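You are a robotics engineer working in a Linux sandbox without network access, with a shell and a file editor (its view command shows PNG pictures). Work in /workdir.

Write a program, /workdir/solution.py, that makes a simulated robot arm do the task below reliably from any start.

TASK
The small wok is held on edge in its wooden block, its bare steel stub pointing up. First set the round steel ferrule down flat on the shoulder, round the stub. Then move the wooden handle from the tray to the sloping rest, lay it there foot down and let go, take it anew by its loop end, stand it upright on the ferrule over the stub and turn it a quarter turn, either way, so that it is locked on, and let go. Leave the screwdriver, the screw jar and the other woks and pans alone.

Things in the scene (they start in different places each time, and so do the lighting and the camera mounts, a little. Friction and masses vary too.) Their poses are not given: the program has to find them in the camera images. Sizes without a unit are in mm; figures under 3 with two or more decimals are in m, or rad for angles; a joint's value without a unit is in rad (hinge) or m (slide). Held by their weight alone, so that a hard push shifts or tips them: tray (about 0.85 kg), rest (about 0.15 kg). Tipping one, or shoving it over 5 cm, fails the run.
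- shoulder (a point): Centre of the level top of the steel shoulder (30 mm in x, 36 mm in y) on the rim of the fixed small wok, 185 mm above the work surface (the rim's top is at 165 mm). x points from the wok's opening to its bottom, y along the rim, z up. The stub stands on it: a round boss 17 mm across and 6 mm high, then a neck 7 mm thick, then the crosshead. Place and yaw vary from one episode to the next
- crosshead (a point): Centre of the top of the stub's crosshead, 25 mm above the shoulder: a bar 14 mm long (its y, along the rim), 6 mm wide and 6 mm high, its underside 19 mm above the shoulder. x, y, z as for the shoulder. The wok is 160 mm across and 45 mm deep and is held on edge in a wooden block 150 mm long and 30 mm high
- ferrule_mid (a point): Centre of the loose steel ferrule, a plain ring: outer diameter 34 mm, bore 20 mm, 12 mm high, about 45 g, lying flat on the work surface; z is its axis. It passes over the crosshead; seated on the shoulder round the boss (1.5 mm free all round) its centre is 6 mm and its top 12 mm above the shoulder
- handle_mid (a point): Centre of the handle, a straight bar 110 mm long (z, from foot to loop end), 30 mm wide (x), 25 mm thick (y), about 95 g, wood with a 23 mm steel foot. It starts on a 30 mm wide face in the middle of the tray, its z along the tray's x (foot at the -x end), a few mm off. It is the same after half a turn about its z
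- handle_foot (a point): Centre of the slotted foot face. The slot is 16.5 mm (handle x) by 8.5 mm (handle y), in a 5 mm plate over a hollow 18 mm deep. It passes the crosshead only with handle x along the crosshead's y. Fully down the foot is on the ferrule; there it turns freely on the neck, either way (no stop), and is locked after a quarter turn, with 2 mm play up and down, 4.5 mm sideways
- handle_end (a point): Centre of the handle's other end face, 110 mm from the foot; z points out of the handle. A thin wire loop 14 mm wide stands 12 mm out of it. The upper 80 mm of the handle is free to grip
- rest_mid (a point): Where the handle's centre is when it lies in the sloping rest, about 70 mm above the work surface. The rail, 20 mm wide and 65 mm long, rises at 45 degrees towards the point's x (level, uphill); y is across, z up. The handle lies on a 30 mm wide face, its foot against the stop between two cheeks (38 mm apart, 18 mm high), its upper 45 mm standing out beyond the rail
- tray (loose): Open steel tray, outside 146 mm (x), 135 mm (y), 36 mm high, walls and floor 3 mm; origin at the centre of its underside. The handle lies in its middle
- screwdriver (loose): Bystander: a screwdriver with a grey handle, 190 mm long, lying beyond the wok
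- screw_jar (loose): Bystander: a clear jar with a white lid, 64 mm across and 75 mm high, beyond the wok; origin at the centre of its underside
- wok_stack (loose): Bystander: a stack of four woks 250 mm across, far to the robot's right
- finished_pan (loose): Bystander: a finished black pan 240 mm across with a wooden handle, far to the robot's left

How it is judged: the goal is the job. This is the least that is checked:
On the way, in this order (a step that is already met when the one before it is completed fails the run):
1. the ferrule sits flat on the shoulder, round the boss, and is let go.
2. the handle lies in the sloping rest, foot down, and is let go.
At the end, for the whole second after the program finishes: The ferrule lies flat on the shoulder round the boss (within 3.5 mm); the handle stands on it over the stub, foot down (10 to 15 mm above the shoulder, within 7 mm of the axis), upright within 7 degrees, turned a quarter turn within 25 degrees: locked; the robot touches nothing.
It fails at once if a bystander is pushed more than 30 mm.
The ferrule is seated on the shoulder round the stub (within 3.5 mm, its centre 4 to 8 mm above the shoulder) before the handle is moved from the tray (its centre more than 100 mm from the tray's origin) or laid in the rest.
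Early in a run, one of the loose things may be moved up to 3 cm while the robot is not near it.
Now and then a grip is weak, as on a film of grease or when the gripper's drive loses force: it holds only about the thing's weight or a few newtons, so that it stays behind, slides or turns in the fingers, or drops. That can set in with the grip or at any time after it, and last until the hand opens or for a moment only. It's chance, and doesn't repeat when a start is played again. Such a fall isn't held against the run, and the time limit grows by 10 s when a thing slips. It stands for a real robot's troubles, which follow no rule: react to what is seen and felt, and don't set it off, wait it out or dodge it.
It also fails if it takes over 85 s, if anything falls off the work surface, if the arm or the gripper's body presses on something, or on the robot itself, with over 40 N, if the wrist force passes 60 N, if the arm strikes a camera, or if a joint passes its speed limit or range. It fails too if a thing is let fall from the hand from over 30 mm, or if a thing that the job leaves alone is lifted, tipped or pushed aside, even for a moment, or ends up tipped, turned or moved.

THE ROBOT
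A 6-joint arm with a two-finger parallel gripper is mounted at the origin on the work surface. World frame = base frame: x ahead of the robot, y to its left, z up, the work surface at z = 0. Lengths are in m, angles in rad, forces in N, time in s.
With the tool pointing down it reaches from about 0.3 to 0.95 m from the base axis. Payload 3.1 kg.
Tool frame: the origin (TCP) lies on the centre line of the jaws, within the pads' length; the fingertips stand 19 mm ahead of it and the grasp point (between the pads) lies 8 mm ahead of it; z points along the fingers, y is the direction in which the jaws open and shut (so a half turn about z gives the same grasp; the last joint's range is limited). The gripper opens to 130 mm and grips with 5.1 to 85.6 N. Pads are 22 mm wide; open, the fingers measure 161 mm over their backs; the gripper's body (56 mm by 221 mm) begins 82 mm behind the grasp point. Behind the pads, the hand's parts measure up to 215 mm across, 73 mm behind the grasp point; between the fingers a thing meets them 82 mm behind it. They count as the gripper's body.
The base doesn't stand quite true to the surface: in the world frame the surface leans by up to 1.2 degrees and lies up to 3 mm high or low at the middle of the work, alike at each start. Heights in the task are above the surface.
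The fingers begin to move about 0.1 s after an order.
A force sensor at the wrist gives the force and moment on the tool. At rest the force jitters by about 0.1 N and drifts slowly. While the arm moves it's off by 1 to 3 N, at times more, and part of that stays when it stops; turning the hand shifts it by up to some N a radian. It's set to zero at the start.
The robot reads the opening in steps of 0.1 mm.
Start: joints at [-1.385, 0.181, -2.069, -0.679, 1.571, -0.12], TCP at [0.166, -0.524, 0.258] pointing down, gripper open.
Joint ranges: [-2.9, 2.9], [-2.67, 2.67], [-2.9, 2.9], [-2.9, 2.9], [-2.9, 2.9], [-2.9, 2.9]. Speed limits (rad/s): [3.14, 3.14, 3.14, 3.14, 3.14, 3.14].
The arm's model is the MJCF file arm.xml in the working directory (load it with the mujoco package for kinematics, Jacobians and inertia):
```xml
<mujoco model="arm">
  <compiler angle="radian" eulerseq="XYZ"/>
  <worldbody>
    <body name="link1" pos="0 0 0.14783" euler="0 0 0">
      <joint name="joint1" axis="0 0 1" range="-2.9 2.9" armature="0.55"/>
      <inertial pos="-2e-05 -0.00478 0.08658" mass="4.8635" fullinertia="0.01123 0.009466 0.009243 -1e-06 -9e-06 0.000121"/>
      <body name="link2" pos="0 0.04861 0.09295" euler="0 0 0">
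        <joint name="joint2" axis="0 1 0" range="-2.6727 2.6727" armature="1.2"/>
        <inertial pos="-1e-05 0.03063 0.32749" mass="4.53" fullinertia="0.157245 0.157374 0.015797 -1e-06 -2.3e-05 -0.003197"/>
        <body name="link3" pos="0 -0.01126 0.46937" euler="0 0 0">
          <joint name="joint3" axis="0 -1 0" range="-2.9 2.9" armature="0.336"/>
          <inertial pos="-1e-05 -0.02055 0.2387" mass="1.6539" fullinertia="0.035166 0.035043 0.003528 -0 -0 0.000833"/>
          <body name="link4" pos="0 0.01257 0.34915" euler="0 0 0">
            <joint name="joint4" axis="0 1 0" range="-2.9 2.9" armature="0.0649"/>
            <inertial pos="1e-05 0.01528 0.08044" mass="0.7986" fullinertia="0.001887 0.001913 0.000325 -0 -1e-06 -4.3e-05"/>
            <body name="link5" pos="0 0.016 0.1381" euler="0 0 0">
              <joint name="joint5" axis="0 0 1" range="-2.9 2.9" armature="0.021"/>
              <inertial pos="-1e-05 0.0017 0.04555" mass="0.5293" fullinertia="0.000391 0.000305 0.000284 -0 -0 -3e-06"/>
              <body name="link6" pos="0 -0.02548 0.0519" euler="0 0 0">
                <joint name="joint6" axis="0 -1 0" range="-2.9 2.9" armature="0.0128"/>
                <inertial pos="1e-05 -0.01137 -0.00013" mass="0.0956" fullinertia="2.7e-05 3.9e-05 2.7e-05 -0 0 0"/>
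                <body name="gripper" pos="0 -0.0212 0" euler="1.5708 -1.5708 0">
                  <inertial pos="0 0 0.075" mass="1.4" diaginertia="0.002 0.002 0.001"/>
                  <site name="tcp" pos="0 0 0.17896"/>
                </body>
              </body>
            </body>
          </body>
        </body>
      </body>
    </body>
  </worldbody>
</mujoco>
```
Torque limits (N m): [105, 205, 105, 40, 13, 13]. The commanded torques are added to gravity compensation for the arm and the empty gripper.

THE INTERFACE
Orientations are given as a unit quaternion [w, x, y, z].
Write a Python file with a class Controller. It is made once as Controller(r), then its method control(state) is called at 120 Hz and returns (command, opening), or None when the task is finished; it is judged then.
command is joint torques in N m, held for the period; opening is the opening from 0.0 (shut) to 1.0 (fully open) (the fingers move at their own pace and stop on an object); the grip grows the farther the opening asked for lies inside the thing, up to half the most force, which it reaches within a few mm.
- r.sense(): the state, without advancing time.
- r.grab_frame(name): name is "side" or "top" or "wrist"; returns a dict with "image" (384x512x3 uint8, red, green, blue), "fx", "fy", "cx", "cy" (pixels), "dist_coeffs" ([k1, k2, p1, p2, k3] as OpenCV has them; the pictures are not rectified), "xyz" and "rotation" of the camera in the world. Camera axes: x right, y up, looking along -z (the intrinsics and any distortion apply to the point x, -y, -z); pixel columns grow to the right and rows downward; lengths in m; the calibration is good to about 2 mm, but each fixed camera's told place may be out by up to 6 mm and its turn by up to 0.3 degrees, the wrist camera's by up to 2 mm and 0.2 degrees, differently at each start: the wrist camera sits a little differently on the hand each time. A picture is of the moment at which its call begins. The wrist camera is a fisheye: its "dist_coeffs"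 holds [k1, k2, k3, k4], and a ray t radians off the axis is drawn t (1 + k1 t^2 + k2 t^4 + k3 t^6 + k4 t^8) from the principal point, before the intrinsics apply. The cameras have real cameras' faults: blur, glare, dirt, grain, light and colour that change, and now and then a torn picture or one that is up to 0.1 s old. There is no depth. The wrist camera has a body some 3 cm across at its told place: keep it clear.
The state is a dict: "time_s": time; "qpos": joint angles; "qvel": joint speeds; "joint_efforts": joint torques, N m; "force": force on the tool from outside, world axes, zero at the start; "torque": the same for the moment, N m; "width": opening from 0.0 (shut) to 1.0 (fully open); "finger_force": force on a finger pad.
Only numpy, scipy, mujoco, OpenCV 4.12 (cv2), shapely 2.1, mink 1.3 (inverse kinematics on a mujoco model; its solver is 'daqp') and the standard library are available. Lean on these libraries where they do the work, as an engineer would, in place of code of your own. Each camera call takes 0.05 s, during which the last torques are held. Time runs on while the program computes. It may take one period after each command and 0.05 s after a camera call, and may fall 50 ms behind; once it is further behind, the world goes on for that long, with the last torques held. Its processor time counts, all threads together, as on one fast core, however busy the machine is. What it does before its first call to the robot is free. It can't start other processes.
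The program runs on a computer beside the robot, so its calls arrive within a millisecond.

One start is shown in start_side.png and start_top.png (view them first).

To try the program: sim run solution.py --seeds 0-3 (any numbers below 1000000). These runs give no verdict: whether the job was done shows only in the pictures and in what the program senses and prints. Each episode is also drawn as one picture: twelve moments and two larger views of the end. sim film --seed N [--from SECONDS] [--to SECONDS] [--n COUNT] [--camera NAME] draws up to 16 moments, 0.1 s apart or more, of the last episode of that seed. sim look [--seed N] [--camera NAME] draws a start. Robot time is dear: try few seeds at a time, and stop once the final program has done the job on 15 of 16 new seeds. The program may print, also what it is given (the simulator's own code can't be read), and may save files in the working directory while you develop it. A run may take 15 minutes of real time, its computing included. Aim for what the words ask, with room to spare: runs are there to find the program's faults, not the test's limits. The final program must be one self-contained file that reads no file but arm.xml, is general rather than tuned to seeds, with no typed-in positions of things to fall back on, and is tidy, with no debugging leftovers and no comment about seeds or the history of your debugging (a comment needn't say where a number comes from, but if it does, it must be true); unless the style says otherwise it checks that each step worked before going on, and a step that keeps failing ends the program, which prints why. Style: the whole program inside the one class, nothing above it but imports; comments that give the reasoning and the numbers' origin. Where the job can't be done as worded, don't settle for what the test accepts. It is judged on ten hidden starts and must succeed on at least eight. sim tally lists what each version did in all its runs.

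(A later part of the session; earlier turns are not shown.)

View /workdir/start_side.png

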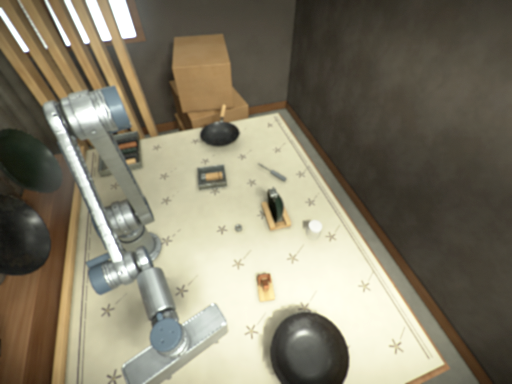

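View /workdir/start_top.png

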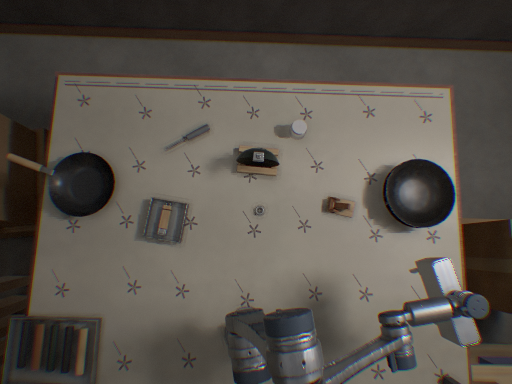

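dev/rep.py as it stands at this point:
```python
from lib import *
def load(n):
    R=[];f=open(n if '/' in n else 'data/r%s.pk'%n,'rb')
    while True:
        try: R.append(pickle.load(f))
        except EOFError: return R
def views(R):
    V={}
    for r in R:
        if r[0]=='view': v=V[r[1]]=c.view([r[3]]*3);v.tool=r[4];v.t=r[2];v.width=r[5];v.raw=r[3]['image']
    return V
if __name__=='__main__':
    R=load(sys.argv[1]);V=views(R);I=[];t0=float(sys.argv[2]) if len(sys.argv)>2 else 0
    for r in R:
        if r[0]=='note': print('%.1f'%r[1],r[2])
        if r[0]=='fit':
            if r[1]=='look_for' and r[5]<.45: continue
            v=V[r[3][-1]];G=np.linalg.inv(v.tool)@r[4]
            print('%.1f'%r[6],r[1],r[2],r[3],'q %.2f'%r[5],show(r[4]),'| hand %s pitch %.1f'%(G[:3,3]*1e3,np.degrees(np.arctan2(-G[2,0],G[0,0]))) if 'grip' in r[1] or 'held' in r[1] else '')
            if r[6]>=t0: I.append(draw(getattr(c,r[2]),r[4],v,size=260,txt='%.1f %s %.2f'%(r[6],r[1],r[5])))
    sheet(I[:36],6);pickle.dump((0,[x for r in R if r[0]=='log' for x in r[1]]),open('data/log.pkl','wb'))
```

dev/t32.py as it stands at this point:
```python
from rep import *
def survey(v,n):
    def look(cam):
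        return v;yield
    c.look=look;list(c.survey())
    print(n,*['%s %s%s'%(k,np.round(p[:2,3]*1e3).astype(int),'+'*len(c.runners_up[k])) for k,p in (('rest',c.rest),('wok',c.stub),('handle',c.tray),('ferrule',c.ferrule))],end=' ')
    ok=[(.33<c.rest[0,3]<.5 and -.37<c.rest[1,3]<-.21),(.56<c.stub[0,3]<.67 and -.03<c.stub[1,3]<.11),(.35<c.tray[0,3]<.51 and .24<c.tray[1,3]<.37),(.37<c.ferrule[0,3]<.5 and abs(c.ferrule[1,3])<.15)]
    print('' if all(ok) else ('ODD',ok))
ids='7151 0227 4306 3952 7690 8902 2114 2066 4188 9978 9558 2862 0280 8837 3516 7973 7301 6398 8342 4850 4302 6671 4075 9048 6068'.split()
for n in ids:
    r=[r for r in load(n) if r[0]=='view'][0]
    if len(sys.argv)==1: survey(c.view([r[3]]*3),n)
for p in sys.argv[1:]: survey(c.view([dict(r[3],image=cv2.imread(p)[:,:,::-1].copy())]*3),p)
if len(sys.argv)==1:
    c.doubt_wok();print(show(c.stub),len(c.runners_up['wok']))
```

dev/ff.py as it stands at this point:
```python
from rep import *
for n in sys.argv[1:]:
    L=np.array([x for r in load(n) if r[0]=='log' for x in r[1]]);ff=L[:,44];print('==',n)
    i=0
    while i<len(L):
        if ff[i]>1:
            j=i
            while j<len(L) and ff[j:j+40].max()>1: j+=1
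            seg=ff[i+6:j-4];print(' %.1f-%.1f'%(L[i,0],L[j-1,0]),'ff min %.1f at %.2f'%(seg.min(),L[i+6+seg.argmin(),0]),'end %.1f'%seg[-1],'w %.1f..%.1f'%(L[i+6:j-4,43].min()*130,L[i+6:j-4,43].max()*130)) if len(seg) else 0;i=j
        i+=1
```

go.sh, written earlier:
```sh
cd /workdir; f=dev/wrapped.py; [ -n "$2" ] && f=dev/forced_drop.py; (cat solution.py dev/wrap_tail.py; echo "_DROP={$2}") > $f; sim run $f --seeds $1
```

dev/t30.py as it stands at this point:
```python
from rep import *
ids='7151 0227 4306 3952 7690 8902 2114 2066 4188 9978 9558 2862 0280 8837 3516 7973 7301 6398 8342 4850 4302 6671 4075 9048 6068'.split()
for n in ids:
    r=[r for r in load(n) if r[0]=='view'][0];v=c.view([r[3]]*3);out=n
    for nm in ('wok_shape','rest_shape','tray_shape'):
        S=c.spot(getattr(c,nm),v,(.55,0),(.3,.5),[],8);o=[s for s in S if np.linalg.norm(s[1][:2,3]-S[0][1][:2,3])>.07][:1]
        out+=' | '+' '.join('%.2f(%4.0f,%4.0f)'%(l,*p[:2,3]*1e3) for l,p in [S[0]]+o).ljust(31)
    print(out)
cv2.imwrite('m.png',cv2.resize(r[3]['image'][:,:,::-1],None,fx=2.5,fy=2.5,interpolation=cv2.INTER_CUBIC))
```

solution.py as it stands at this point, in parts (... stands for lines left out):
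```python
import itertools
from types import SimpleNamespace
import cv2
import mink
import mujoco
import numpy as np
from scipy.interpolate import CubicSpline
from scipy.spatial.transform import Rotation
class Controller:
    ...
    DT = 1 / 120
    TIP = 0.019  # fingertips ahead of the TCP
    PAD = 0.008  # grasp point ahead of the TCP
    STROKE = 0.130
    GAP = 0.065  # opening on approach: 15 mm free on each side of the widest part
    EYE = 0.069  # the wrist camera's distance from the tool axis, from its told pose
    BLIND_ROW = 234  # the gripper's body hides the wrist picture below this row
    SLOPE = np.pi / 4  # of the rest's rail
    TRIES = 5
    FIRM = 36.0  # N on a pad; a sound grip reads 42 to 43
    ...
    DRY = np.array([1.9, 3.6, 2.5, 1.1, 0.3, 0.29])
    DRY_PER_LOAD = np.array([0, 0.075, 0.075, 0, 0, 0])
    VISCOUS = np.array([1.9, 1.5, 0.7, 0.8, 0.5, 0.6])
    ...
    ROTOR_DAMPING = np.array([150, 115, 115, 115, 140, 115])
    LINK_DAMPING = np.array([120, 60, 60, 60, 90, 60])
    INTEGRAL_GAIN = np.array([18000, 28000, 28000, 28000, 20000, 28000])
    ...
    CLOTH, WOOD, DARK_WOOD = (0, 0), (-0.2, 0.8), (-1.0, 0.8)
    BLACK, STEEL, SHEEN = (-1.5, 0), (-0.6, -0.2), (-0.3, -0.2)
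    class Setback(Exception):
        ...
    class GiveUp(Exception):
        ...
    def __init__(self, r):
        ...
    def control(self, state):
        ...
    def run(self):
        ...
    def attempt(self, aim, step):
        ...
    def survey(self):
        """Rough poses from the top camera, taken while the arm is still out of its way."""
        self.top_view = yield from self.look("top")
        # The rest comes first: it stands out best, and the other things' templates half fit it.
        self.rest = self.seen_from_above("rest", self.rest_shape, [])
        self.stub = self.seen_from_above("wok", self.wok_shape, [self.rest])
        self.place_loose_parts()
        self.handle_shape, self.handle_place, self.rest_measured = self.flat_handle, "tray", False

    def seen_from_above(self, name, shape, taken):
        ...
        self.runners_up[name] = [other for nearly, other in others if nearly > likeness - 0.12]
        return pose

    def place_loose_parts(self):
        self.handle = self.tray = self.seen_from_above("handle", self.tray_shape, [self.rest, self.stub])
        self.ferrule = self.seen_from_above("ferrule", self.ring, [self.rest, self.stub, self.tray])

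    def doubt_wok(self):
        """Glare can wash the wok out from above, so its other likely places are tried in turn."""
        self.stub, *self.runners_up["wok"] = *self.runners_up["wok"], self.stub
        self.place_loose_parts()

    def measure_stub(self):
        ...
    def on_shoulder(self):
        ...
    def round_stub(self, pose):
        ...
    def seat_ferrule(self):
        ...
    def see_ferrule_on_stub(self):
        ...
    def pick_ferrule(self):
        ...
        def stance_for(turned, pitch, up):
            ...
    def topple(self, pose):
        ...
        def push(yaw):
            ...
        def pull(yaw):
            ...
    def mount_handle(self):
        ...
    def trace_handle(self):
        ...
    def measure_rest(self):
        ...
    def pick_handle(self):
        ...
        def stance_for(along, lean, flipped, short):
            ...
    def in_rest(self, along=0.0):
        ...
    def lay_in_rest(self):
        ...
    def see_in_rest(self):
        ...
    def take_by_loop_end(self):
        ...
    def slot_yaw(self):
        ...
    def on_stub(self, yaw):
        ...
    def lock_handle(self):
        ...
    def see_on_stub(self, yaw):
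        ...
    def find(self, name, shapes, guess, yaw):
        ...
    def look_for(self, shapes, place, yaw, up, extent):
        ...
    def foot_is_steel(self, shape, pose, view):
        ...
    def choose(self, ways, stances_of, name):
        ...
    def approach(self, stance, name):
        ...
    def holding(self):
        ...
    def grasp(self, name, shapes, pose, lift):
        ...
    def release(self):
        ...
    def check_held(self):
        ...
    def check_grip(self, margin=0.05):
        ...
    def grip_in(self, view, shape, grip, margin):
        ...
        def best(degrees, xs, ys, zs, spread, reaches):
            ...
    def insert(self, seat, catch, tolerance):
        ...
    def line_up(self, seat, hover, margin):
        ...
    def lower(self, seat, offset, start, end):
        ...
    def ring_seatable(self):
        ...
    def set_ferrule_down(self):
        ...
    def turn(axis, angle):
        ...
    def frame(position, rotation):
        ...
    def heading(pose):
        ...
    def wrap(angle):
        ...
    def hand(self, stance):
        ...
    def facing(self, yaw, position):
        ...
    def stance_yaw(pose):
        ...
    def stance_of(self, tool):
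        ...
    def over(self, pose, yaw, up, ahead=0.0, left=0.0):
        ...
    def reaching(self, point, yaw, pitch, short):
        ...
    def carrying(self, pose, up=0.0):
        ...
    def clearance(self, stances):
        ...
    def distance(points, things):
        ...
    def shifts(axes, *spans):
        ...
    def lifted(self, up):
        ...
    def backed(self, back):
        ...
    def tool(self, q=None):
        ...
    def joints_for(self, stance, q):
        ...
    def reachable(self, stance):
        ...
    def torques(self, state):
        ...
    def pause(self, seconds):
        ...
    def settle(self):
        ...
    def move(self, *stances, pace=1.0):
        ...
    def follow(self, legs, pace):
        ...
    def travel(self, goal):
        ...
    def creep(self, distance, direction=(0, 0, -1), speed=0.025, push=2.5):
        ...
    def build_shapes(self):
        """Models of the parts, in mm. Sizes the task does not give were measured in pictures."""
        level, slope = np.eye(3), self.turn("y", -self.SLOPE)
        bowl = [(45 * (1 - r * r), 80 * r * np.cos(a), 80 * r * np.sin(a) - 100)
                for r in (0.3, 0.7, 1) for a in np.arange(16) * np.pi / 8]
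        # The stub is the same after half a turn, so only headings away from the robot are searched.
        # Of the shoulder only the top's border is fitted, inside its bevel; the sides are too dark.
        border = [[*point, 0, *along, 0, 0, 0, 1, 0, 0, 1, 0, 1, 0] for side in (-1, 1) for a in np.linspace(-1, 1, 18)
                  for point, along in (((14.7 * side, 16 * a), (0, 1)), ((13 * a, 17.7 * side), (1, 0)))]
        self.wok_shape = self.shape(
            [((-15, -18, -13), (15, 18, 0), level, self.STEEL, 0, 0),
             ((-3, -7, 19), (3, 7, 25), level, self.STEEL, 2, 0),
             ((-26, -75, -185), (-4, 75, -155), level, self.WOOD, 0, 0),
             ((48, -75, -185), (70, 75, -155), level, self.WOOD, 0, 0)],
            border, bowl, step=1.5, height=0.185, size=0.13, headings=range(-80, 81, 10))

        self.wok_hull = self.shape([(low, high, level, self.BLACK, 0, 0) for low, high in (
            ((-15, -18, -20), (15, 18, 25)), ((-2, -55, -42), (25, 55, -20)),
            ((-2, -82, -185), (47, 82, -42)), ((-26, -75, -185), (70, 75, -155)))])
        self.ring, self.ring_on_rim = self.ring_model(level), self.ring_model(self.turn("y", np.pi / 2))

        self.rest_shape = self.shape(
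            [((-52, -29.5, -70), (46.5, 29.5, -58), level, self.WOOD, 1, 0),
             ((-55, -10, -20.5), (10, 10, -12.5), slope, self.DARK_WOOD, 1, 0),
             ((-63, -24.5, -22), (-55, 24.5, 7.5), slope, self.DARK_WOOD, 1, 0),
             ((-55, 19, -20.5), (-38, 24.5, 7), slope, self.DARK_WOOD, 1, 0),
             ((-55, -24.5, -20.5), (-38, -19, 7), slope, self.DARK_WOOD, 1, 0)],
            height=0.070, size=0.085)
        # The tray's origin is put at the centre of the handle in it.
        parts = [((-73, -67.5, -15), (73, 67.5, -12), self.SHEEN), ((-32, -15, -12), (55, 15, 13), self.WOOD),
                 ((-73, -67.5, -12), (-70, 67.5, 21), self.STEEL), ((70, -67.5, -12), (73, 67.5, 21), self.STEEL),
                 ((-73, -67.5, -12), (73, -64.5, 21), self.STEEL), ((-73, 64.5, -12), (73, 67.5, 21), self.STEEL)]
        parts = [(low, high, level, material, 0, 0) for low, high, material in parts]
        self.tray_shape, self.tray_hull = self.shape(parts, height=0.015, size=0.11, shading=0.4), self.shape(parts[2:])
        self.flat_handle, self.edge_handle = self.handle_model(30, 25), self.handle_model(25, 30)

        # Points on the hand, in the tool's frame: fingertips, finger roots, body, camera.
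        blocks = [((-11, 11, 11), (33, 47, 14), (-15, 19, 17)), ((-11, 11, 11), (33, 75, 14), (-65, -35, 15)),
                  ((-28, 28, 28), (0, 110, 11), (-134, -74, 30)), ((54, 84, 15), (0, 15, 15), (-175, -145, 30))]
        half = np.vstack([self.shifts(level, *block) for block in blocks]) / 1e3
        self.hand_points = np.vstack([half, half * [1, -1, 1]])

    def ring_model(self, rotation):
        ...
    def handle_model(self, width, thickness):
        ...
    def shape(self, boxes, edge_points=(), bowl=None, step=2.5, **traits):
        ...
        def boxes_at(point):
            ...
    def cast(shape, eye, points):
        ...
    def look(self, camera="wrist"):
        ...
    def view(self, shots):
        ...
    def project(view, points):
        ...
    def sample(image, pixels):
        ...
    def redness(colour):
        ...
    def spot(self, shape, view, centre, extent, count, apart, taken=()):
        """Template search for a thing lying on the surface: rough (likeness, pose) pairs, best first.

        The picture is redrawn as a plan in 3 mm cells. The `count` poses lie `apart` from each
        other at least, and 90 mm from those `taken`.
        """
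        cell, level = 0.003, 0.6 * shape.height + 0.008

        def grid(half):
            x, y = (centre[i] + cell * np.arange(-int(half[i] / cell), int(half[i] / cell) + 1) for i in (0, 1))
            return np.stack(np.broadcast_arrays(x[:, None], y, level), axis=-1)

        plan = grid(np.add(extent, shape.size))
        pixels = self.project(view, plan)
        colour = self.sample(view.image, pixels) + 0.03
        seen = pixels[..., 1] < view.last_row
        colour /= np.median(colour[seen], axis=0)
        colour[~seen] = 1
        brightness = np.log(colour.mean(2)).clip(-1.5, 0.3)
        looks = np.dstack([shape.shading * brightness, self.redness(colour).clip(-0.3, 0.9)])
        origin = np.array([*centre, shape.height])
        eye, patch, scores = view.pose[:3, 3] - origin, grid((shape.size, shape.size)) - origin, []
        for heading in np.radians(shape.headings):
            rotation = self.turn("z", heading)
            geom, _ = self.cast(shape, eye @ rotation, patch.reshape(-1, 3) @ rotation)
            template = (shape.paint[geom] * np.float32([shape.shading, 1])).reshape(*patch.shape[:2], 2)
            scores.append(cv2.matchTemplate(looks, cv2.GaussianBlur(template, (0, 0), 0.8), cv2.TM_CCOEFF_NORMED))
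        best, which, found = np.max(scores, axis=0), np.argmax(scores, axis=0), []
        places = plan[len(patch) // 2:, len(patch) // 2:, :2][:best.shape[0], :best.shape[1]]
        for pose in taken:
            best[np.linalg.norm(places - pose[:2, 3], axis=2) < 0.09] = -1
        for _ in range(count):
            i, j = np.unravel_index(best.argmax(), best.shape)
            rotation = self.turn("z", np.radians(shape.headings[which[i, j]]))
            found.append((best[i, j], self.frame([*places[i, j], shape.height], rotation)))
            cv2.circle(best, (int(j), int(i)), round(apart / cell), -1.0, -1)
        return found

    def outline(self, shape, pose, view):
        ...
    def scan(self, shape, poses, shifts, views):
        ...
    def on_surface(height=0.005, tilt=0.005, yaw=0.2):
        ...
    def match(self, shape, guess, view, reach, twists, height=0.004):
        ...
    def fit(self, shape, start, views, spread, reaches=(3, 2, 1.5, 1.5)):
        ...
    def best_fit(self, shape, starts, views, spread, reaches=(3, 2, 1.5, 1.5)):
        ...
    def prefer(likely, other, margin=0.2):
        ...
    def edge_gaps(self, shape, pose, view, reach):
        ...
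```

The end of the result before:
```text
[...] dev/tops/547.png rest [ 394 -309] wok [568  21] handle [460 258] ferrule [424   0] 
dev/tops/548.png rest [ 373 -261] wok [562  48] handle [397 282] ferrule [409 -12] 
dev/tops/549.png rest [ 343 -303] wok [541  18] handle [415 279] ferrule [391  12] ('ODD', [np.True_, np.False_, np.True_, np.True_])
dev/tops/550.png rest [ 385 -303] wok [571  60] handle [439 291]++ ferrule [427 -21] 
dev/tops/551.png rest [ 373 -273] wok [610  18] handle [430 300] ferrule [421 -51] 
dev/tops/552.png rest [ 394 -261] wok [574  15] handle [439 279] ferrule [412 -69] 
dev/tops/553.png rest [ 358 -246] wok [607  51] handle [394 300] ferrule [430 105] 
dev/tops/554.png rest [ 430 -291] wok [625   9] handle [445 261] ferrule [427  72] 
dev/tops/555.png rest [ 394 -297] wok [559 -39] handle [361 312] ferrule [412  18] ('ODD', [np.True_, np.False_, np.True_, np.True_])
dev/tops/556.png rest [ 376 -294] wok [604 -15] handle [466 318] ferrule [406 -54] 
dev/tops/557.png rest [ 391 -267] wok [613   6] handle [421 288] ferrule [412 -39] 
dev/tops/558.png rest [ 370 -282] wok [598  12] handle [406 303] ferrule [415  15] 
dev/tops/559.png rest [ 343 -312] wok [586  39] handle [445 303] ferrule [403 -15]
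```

```bash
cd /workdir && python -c "
import cv2,numpy as np
I=[cv2.resize(cv2.imread('dev/tops/%d.png'%s)[70:290,110:410],None,fx=1.8,fy=1.8,interpolation=cv2.INTER_CUBIC) for s in (528,534,502,510,515,550)]
cv2.imwrite('m.png',np.vstack([np.hstack(I[:3]),np.hstack(I[3:])]))"
```

View /workdir/m.png

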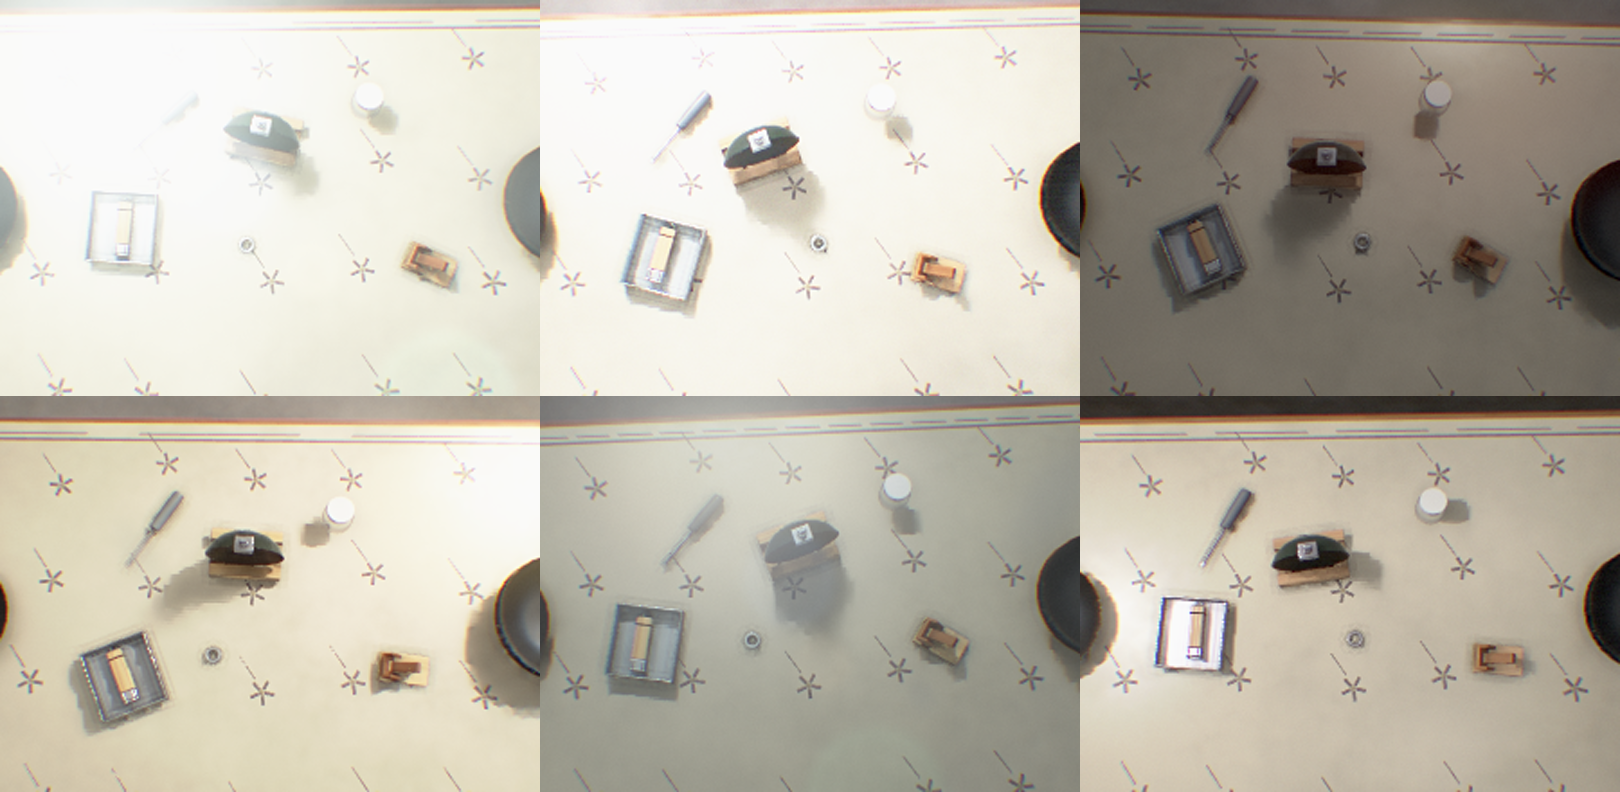

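```bash
cd /workdir && cat > dev/t33.py <<'E'
from rep import *
import inspect,textwrap,solution
ids='7151 0227 4306 3952 7690 8902 2114 2066 4188 9978 9558 2862 0280 8837 3516 7973 7301 6398 8342 4850 4302 6671 4075 9048 6068'.split()
S=[[r for r in load(n) if r[0]=='view'][0][3] for n in ids]
S+=[dict(S[-1],image=cv2.imread(p)[:,:,::-1].copy()) for p in sorted(glob.glob('dev/tops/5*.png'))];names=ids+list(range(500,560))
VS=[c.view([s]*3) for s in S]
src=textwrap.dedent(inspect.getsource(Controller.spot))
src=src[:src.index('    best, which, found')]+"    return np.max(scores,0),plan[len(patch)//2:,len(patch)//2:,:2][:scores[0].shape[0],:scores[0].shape[1]],looks,len(patch)\n"
d=dict(vars(solution));exec(src,d);raw=d['spot']
BOX=dict(rest_shape=(.3,.5,-.38,-.2),wok_shape=(.52,.67,-.06,.12),tray_shape=(.33,.51,.22,.38),ring=(.36,.5,-.15,.15))
T=[{} for v in VS]
def test(nm,label,eps=(0,)):
    M={e:[] for e in eps};L={e:[] for e in eps};b=BOX[nm]
    for v,t in zip(VS,T):
        sc,pl,looks,n=raw(c,getattr(c,nm),v,(.55,0),(.3,.5),1,.07)
        var=(cv2.blur(looks**2,(n,n))-cv2.blur(looks,(n,n))**2).sum(2)[n//2:,n//2:][:sc.shape[0],:sc.shape[1]].clip(1e-9)
        inside=(pl[...,0]>b[0])&(pl[...,0]<b[1])&(pl[...,1]>b[2])&(pl[...,1]<b[3])
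        for k in list(BOX)[:list(BOX).index(nm)]: sc[np.linalg.norm(pl-t[k],axis=2)<.09]=-1
        t.setdefault(nm,pl[inside][sc[inside].argmax()]);dist=np.linalg.norm(pl-t[nm],axis=2)
        for e in eps:
            s=sc*np.sqrt(var/(var+e*e));M[e].append(s[dist<.02].max()-s[dist>.06].max());L[e].append(s[dist<.02].max())
    for e in eps: o=np.argsort(M[e])[:4];print(nm,label,'eps',e,['%s %.2f'%(names[i],M[e][i]) for i in o],'median %.2f lowest score %.2f'%(np.median(M[e]),min(L[e])),flush=True)
E=(0,.03,.06,.1)
for nm in BOX: test(nm,'',E)
for floor in ((-.1,-.2),(0,-.1),(-.15,-.1)):
    c.tray_shape.paint[0]=floor;test('tray_shape',floor,(0,.06))
E
python dev/t33.py
```

```text
rest_shape  eps 0 ['534 0.07', '510 0.09', '502 0.10', '528 0.12'] median 0.29 lowest score 0.64
rest_shape  eps 0.03 ['502 0.11', '510 0.11', '534 0.12', '509 0.16'] median 0.30 lowest score 0.63
rest_shape  eps 0.06 ['502 0.13', '510 0.15', '509 0.19', '506 0.20'] median 0.31 lowest score 0.61
rest_shape  eps 0.1 ['502 0.17', '9558 0.18', '553 0.21', '6671 0.21'] median 0.30 lowest score 0.54
wok_shape  eps 0 ['515 0.05', '6068 0.07', '519 0.12', '508 0.12'] median 0.30 lowest score 0.43
wok_shape  eps 0.03 ['6068 0.07', '515 0.07', '508 0.12', '519 0.13'] median 0.31 lowest score 0.43
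wok_shape  eps 0.06 ['6068 0.06', '515 0.08', '508 0.12', '519 0.14'] median 0.32 lowest score 0.41
wok_shape  eps 0.1 ['515 0.05', '6068 0.05', '508 0.12', '528 0.13'] median 0.33 lowest score 0.38
tray_shape  eps 0 ['534 -0.09', '528 -0.09', '539 0.08', '513 0.08'] median 0.36 lowest score 0.38
tray_shape  eps 0.03 ['528 -0.04', '534 -0.02', '550 0.08', '539 0.09'] median 0.36 lowest score 0.33
tray_shape  eps 0.06 ['528 -0.01', '534 0.06', '521 0.07', '550 0.08'] median 0.34 lowest score 0.24
tray_shape  eps 0.1 ['528 -0.03', '521 -0.01', '550 0.05', '534 0.07'] median 0.32 lowest score 0.17
ring  eps 0 ['528 0.05', '517 0.09', '506 0.11', '544 0.11'] median 0.29 lowest score 0.45
ring  eps 0.03 ['528 0.01', '506 0.06', '9558 0.07', '501 0.08'] median 0.24 lowest score 0.28
ring  eps 0.06 ['528 -0.04', '553 -0.02', '9558 -0.01', '506 -0.01'] median 0.12 lowest score 0.17
ring  eps 0.1 ['553 -0.10', '501 -0.07', '9048 -0.06', '523 -0.06'] median 0.02 lowest score 0.10
tray_shape (-0.1, -0.2) eps 0 ['534 -0.12', '528 -0.09', '4306 0.06', '539 0.06'] median 0.36 lowest score 0.39
tray_shape (-0.1, -0.2) eps 0.06 ['528 -0.01', '534 0.05', '521 0.07', '550 0.10'] median 0.34 lowest score 0.25
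tray_shape (0, -0.1) eps 0 ['534 -0.19', '528 -0.13', '539 -0.00', '4306 0.04'] median 0.32 lowest score 0.35
tray_shape (0, -0.1) eps 0.06 ['528 -0.03', '534 -0.01', '521 0.02', '539 0.05'] median 0.30 lowest score 0.23
tray_shape (-0.15, -0.1) eps 0 ['534 -0.17', '528 -0.13', '539 0.01', '4306 0.06'] median 0.33 lowest score 0.34
tray_shape (-0.15, -0.1) eps 0.06 ['528 -0.03', '534 0.01', '521 0.03', '550 0.04'] median 0.31 lowest score 0.23
```

```bash
cd /workdir && cat > /tmp/e.py <<'E'
exec(open('dev/ed.py').read())
between("        # The rest comes first: it stands","    def doubt_wok(self):",'''        # The rest is ruled out first: it stands out best, and the wok's template half fits it.
        self.stub = self.seen_from_above("wok", self.wok_shape, [self.seen_from_above("rest", self.rest_shape, [])])
        self.place_loose_parts()
        self.handle_shape, self.handle_place, self.rest_measured = self.flat_handle, "tray", False

    def seen_from_above(self, name, shape, taken, near=0.25, far=0.85):
        """A thing's likeliest pose in the arm's reach ahead of it, away from the poses taken."""
        centre, extent = ((near + far) / 2, 0.0), ((far - near) / 2, 0.5)
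        (likeness, pose), *others = self.spot(shape, self.top_view, centre, extent, 3, 0.07, taken)
        if likeness < 0.25:
            raise self.Setback(f"the {name} is not to be seen from above")
        self.runners_up[name] = [other for nearly, other in others if nearly > likeness - 0.12]
        return pose

    def place_loose_parts(self):
        """The jar and the screwdriver lie beyond the wok, so the parts are sought on this side of it."""
        found = [self.stub]
        for name, shape in (("rest", self.rest_shape), ("handle", self.tray_shape), ("ferrule", self.ring)):
            found.append(self.seen_from_above(name, shape, found, far=self.stub[0, 3]))
        _, self.rest, self.tray, self.ferrule = found
        self.handle = self.tray

''')
save()
E
python /tmp/e.py; awk 'length>120{print FNR": "length}' solution.py; sed -i 's/\.56<c.stub/.52<c.stub/; s/-\.03<c.stub/-.05<c.stub/; s/\.24<c.tray/.23<c.tray/' dev/t32.py; (python dev/t32.py; python dev/t32.py dev/tops/*.png) > /tmp/s; wc -l /tmp/s; grep -E 'ODD|\+|528|534' /tmp/s; tail -1 /tmp/s
```

```text
87 /tmp/s
6068 rest [ 386 -294] wok [619  42]++ handle [378 270] ferrule [444  69] 
dev/tops/115.png rest [ 386 -294] wok [619  42]++ handle [378 270] ferrule [444  72] 
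dev/tops/515.png rest [ 412 -270] wok [598   3]++ handle [421 327] ferrule [424 105] 
dev/tops/519.png rest [ 355 -303] wok [556  -9]+ handle [373 327] ferrule [397  18] 
dev/tops/528.png rest [ 373 -324] wok [616  -6] handle [460 282]+ ferrule [424  36]+ 
dev/tops/534.png rest [ 358 -264] wok [592  78] handle [406 285]+ ferrule [427 -27] 
dev/tops/550.png rest [ 381 -303] wok [571  60] handle [444 291]++ ferrule [426 -21] 
dev/tops/559.png rest [ 340 -312] wok [586  39] handle [445 303] ferrule [400 -15]
```

```bash
cd /workdir && bash dev/go.sh 115,528,534 | tee /tmp/o | grep -v drawn; for n in $(grep -o 'r[0-9]*\.pk' /tmp/o | tr -dc '0-9\n'); do echo == $n; python dev/rep.py $n 0 | grep -E ' q ' | awk '{for(i=1;i<=NF;i++) if($i=="q") printf "%s:%s ", substr($2,1,14), $(i+1)} END{print ""}'; done
```

```text
seed 115: ran (60.28 s, 3.41 s of it while the program computed)
  peaks (forces smoothed over 0.04 s; joint_speed as a share of its limit): {'wrist_N': 8.07, 'joint_speed': 0.67}
  printed:
    data/r6068.pk
      lower 0.8
    28.6 s, trying to stand the handle on the stub: the grip on the handle was weak, so it was put back
      lower 3.0
    Done at 58.8 s: the handle is locked on.
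seed 528: ran (52.64 s, 3.23 s of it while the program computed)
  peaks (forces smoothed over 0.04 s; joint_speed as a share of its limit): {'wrist_N': 6.58, 'joint_speed': 0.67}
  printed:
    data/r8422.pk
      lower 0.9
      lower -0.3
    Done at 51.1 s: the handle is locked on.
seed 534: ran (53.54 s, 3.19 s of it while the program computed)
  peaks (forces smoothed over 0.04 s; joint_speed as a share of its limit): {'wrist_N': 7.63, 'joint_speed': 0.68}
  printed:
    data/r8311.pk
      lower 0.2
      lower 0.3
    Done at 52.0 s: the handle is locked on.
3 run
== 6068
measure_stub:0.76 measure_stub:0.75 look_for:0.84 pick_ferrule:0.82 check_grip:0.65 check_grip:0.78 see_ferrule_on:0.86 see_ferrule_on:0.75 look_for:0.79 measure_rest:0.77 look_for:0.89 look_for:0.66 look_for:0.65 look_for:0.89 look_for:0.89 look_for:0.55 pick_handle:0.79 check_grip:0.73 look_for:0.84 look_for:0.72 look_for:0.71 look_for:0.84 look_for:0.84 look_for:0.62 pick_handle:0.79 pick_handle:0.59 check_grip:0.75 check_grip:0.71 lay_in_rest:0.66 see_in_rest:0.75 see_in_rest:0.68 see_in_rest:0.70 check_grip:0.76 check_grip:0.61 see_on_stub:0.69 
== 8422
measure_stub:0.82 measure_stub:0.73 look_for:0.70 pick_ferrule:0.68 check_grip:0.69 check_grip:0.80 see_ferrule_on:0.78 see_ferrule_on:0.69 look_for:0.74 measure_rest:0.72 look_for:0.89 look_for:0.61 look_for:0.63 look_for:0.90 look_for:0.90 look_for:0.59 pick_handle:0.82 check_grip:0.73 check_grip:0.69 lay_in_rest:0.66 see_in_rest:0.77 see_in_rest:0.73 see_in_rest:0.83 check_grip:0.70 check_grip:0.70 see_on_stub:0.69 
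== 8311
measure_stub:0.74 measure_stub:0.64 look_for:0.76 pick_ferrule:0.64 check_grip:0.47 check_grip:0.58 see_ferrule_on:0.72 see_ferrule_on:0.67 look_for:0.60 measure_rest:0.52 look_for:0.81 look_for:0.62 look_for:0.63 look_for:0.81 look_for:0.81 look_for:0.53 pick_handle:0.61 check_grip:0.61 check_grip:0.48 lay_in_rest:0.52 see_in_rest:0.58 see_in_rest:0.56 see_in_rest:0.57 check_grip:0.62 check_grip:0.44 see_on_stub:0.52
```

```bash
cd /workdir && md5sum solution.py && sim run solution.py --seeds 200-203 | grep -v drawn
```

```text
043b7b74f4756f66d58207f64dec2d0e  solution.py
seed 200: ran (35.19 s, 1.43 s of it while the program computed)
  peaks (forces smoothed over 0.04 s; joint_speed as a share of its limit): {'wrist_N': 25.49, 'joint_speed': 0.69}
  printed:
    13.3 s, trying to seat the ferrule: the grip on the ferrule was weak, so it was put back
    19.2 s, trying to seat the ferrule: the grip on the ferrule was weak, so it was put back
    30.2 s, trying to seat the ferrule: the ferrule is not seen flat on the shoulder
    32.2 s, trying to seat the ferrule: the fingers shut to 13 mm, not on the ferrule
    33.9 s, trying to seat the ferrule: the fingers shut to 16 mm, not on the ferrule
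    Giving up: could not seat the ferrule in 5 tries
seed 201: ran (54.63 s, 3.17 s of it while the program computed)
  peaks (forces smoothed over 0.04 s; joint_speed as a share of its limit): {'wrist_N': 7.83, 'joint_speed': 0.68}
  printed:
    Done at 53.1 s: the handle is locked on.
seed 202: ran (34.68 s, 1.58 s of it while the program computed)
  peaks (forces smoothed over 0.04 s; joint_speed as a share of its limit): {'wrist_N': 7.52, 'joint_speed': 0.67}
  printed:
    11.8 s, trying to seat the ferrule: the ferrule slipped out of the hand
    Giving up: the stance [ 0.32 -0.11  0.13 -1.46  0.21] is out of the arm's reach
seed 203: ran (52.98 s, 3.12 s of it while the program computed)
  peaks (forces smoothed over 0.04 s; joint_speed as a share of its limit): {'wrist_N': 7.85, 'joint_speed': 0.68}
  printed:
    Done at 51.5 s: the handle is locked on.
4 run
```

```bash
cd /workdir && sim film --seed 200 --from 9.5 --to 34 --n 16 --camera wrist; sim film --seed 202 --from 10 --to 34 --n 16 --camera wrist;  sim film --seed 202 --from 10 --to 34 --n 12 --camera top; ls -t pics | head -8; sim tally | tail -3
```

```text
picture: /workdir/pics/part_2_200.png
picture: /workdir/pics/part_3_202.png
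picture: /workdir/pics/part_4_202.png
part_4_202.png
part_3_202.png
part_2_200.png
film_57_203.png
film_57_202.png
film_57_201.png
film_57_200.png
film_53_534.png
version 19, dev/wrapped.py: 1 runs, on seeds 115; peak wrist force 6 N, highest fall 0 mm, largest shift of a thing to be left alone 0 mm
version 20, dev/wrapped.py: 3 runs, on seeds 115,528,534; peak wrist force 8 N, highest fall 0 mm, largest shift of a thing to be left alone 0 mm
version 21, solution.py as it stands: 4 runs, on seeds 200-203; peak wrist force 26 N, highest fall 9 mm, largest shift of a thing to be left alone 0 mm
```

View /workdir/pics/part_2_200.png

View /workdir/pics/part_3_202.png

View /workdir/pics/part_4_202.png

View /workdir/pics/film_57_200.png

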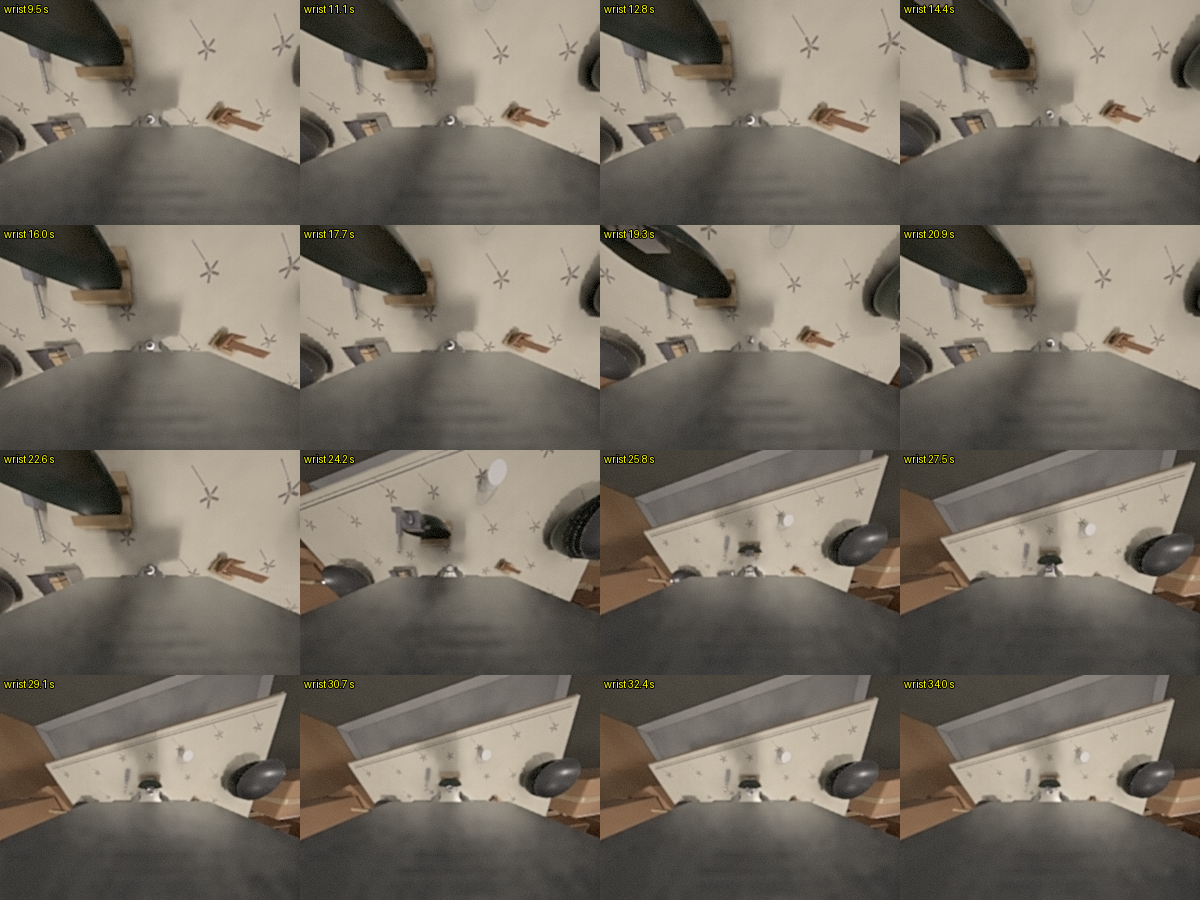

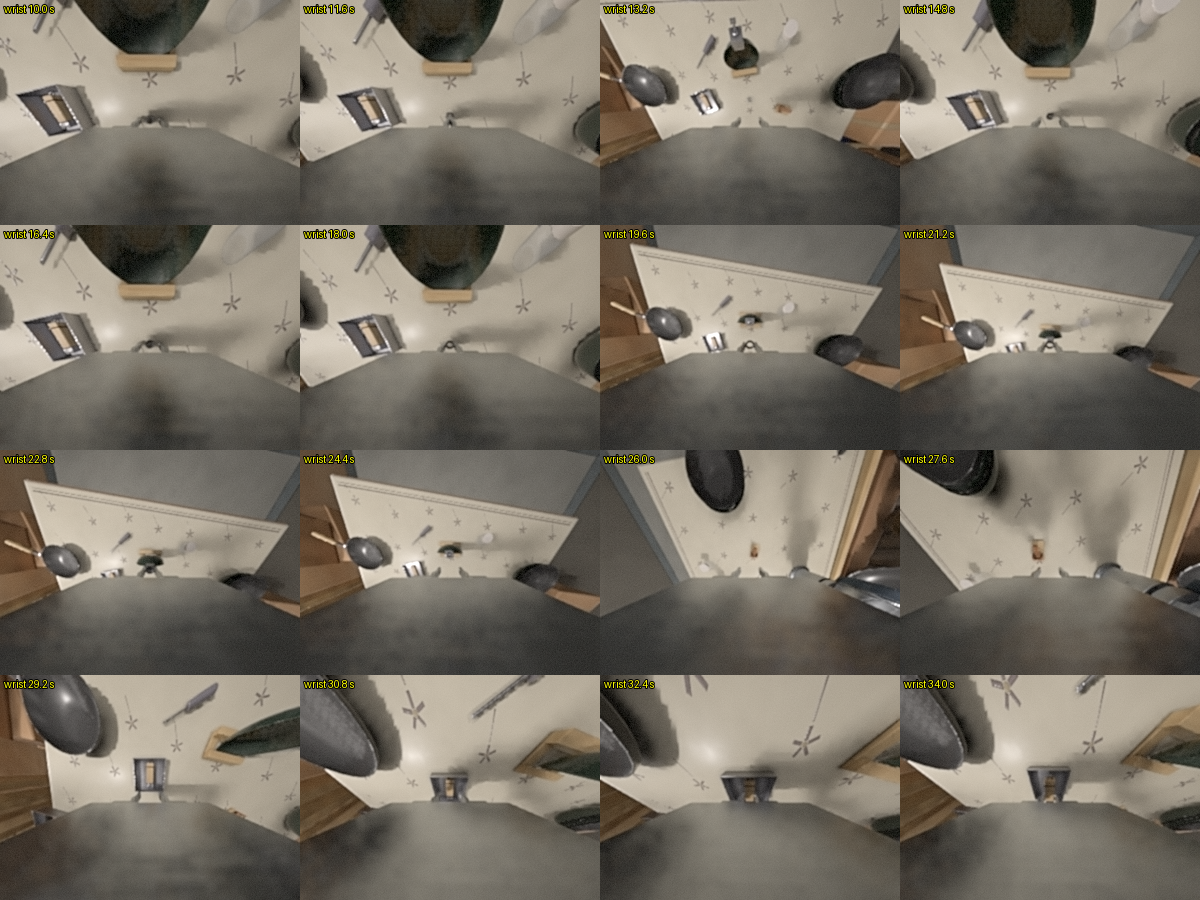

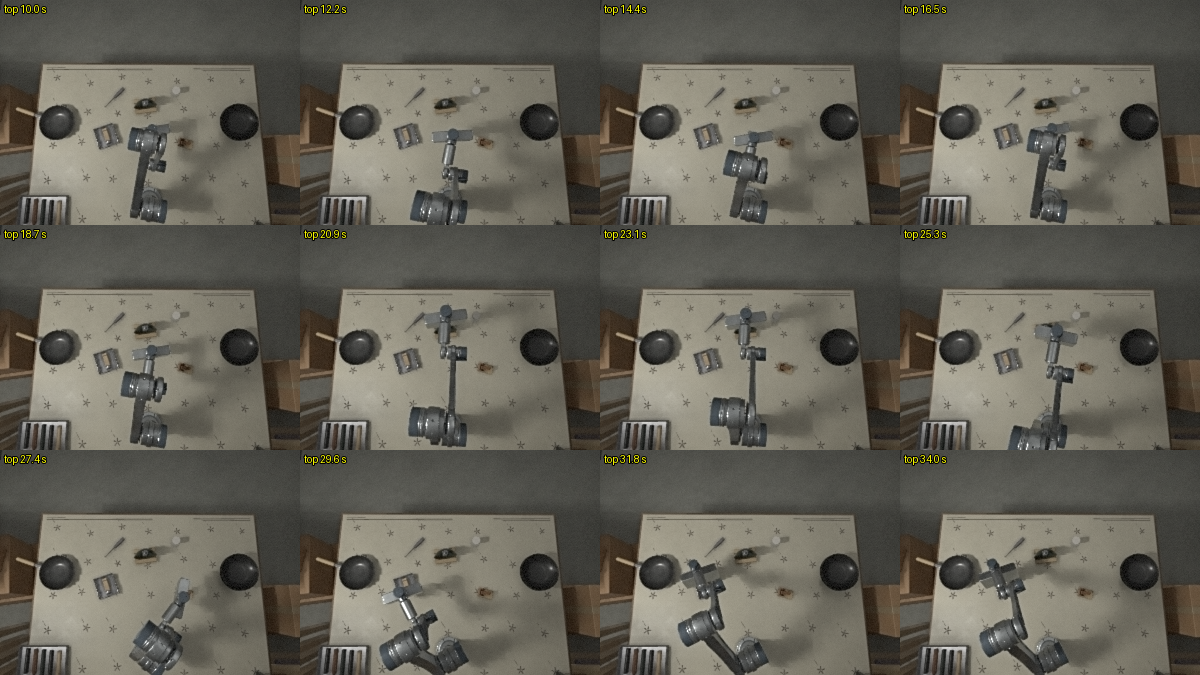

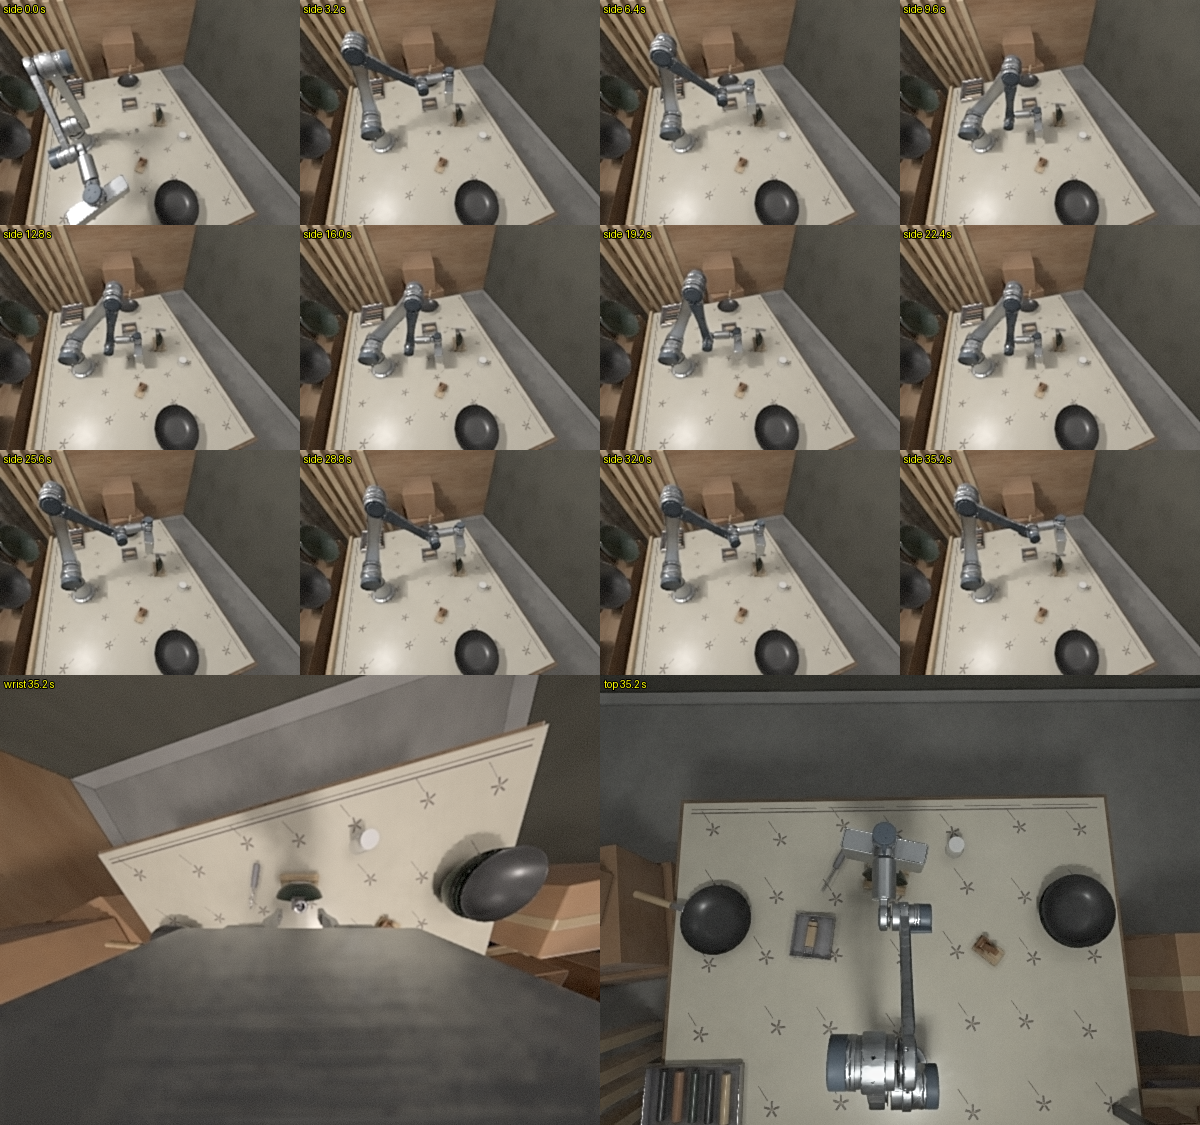

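```bash
cd /workdir && bash dev/go.sh 200,202 | tee /tmp/o | grep -v drawn; set -- $(grep -o 'r[0-9]*\.pk' /tmp/o | tr -dc '0-9\n'); python dev/rep.py $2 | grep -v look_for; echo; python dev/rep.py $1; python dev/ff.py $1
```

View /workdir/m.png

```text
seed 200: ran (26.73 s, 1.27 s of it while the program computed)
  peaks (forces smoothed over 0.04 s; joint_speed as a share of its limit): {'wrist_N': 23.89, 'joint_speed': 0.69}
  printed:
    data/r1098.pk
      lower -0.3
    18.4 s, trying to seat the ferrule: the ferrule is not seen flat on the shoulder
    20.4 s, trying to seat the ferrule: the fingers shut to 13 mm, not on the ferrule
    22.1 s, trying to seat the ferrule: the fingers shut to 16 mm, not on the ferrule
    23.8 s, trying to seat the ferrule: the fingers shut to 16 mm, not on the ferrule
    25.4 s, trying to seat the ferrule: the fingers shut to 20 mm, not on the ferrule
    Giving up: could not seat the ferrule in 5 tries
seed 202: ran (28.0 s, 1.45 s of it while the program computed)
  peaks (forces smoothed over 0.04 s; joint_speed as a share of its limit): {'wrist_N': 6.84, 'joint_speed': 0.67}
  printed:
    data/r9984.pk
      lower 0.5
    Giving up: the stance [ 0.3 -0.1  0.1 -1.5  0.2] is out of the arm's reach
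2 run
3.6 measure_stub wok_shape [1] q 0.84 [600.7  26.2 184.8] [-0.   0.   8.2] 
6.3 measure_stub wok_shape [1, 2, 3, 4] q 0.75 [600.6  26.4 183. ] [-0.2 -0.   8.6] 
8.9 pick_ferrule ring [5, 6] q 0.61 [425.  -11.    3.9] [-0.   0.   8.6] 
10.6 creep pick_ferrule True went 10.1 at [425.3 -11.   16.8]
11.6 check_grip ring [7] q 0.70 [425.2 -11.3  28.7] [-0.   0.1  8.6] | hand [ 0.3  0.5 14.5] pitch -0.1
13.6 check_grip ring [8] q 0.68 [521.5  14.3 231.8] [-0.  -0.1  8.6] | hand [ 0.3  0.5 14.6] pitch -0.0
16.6 creep lower True went 42.5 at [600.3  26.9 204.1]
16.6 lower [0. 0. 0.] short 0.5
18.3 see_ferrule_on_stub ring [10] q 0.85 [600.4  26.9 191.6] [ 0.  -0.   8.6] 
18.3 see_ferrule_on_stub ring [9, 10] q 0.57 [600.6  26.6 189.1] [-0.9 -0.2  8.6] 
21.0 measure_rest rest_shape [11, 12] q 0.75 [ 361.3 -249.2   70.9] [   0.1   -0.1 -104.5] 
24.1 pick_handle flat_handle [13, 14] q 0.64 [409.6 288.2   7.1] [-0.  -0.1 19.2] 
25.4 creep approach False went 11.1 at [405.  286.6  19.9]
26.4 check_grip flat_handle [15] q 0.63 [408.8 287.3  52. ] [-0.  -0.9 18.9] | hand [ 8.9  0.6 10.1] pitch 25.8

3.7 measure_stub wok_shape [1] q 0.74 [618.9  48.2 185. ] [ -0.   -0.  -12.4] 
6.4 measure_stub wok_shape [1, 2, 3, 4] q 0.75 [618.9  48.5 182.7] [ -0.   -0.3 -12.8] 
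7.9 look_for ring [5] q 0.58 [434.9 -39.    3.9] [-0. -0. -0.] 
8.8 pick_ferrule ring [5, 6] q 0.50 [434.9 -39.    2.4] [ -0.   -0.  -12.8] 
10.3 creep pick_ferrule True went 8.2 at [435.2 -39.1  17.2]
11.3 check_grip ring [7] q 0.52 [434.9 -39.   28.1] [ -0.   -0.2 -12.8] | hand [ 0.2  0.  15.5] pitch 0.3
13.4 check_grip ring [8] q 0.67 [540.7  65.3 231.6] [ -0.2  -0.1 -12.8] | hand [ 0.1  0.4 15.5] pitch 0.3
16.5 creep lower True went 43.3 at [619.1  48.8 203.9]
16.5 lower [0. 0. 0.] short -0.3
18.4 see_ferrule_on_stub ring [10] q 0.79 [619.3  48.1 191.6] [ -0.   -0.  -12.8] 
18.4 see_ferrule_on_stub ring [9, 10] q 0.62 [619.3  48.1 197.2] [  0.1  -0.6 -12.8] 
== 1098
 9.9-10.3 ff min 0.0 at 9.99 end 2.9 w 64.9..64.9
 10.7-16.6 ff min 42.8 at 14.19 end 42.8 w 33.0..33.0
 19.5-19.9 ff min 4.6 at 19.78 end 7.8 w 13.1..25.2
 21.1-21.6 ff min 7.9 at 21.54 end 7.9 w 16.1..28.1
 22.8-23.2 ff min 7.2 at 23.18 end 7.2 w 15.5..25.6
 24.5-24.8 ff min 4.9 at 24.77 end 7.8 w 20.4..25.2
```

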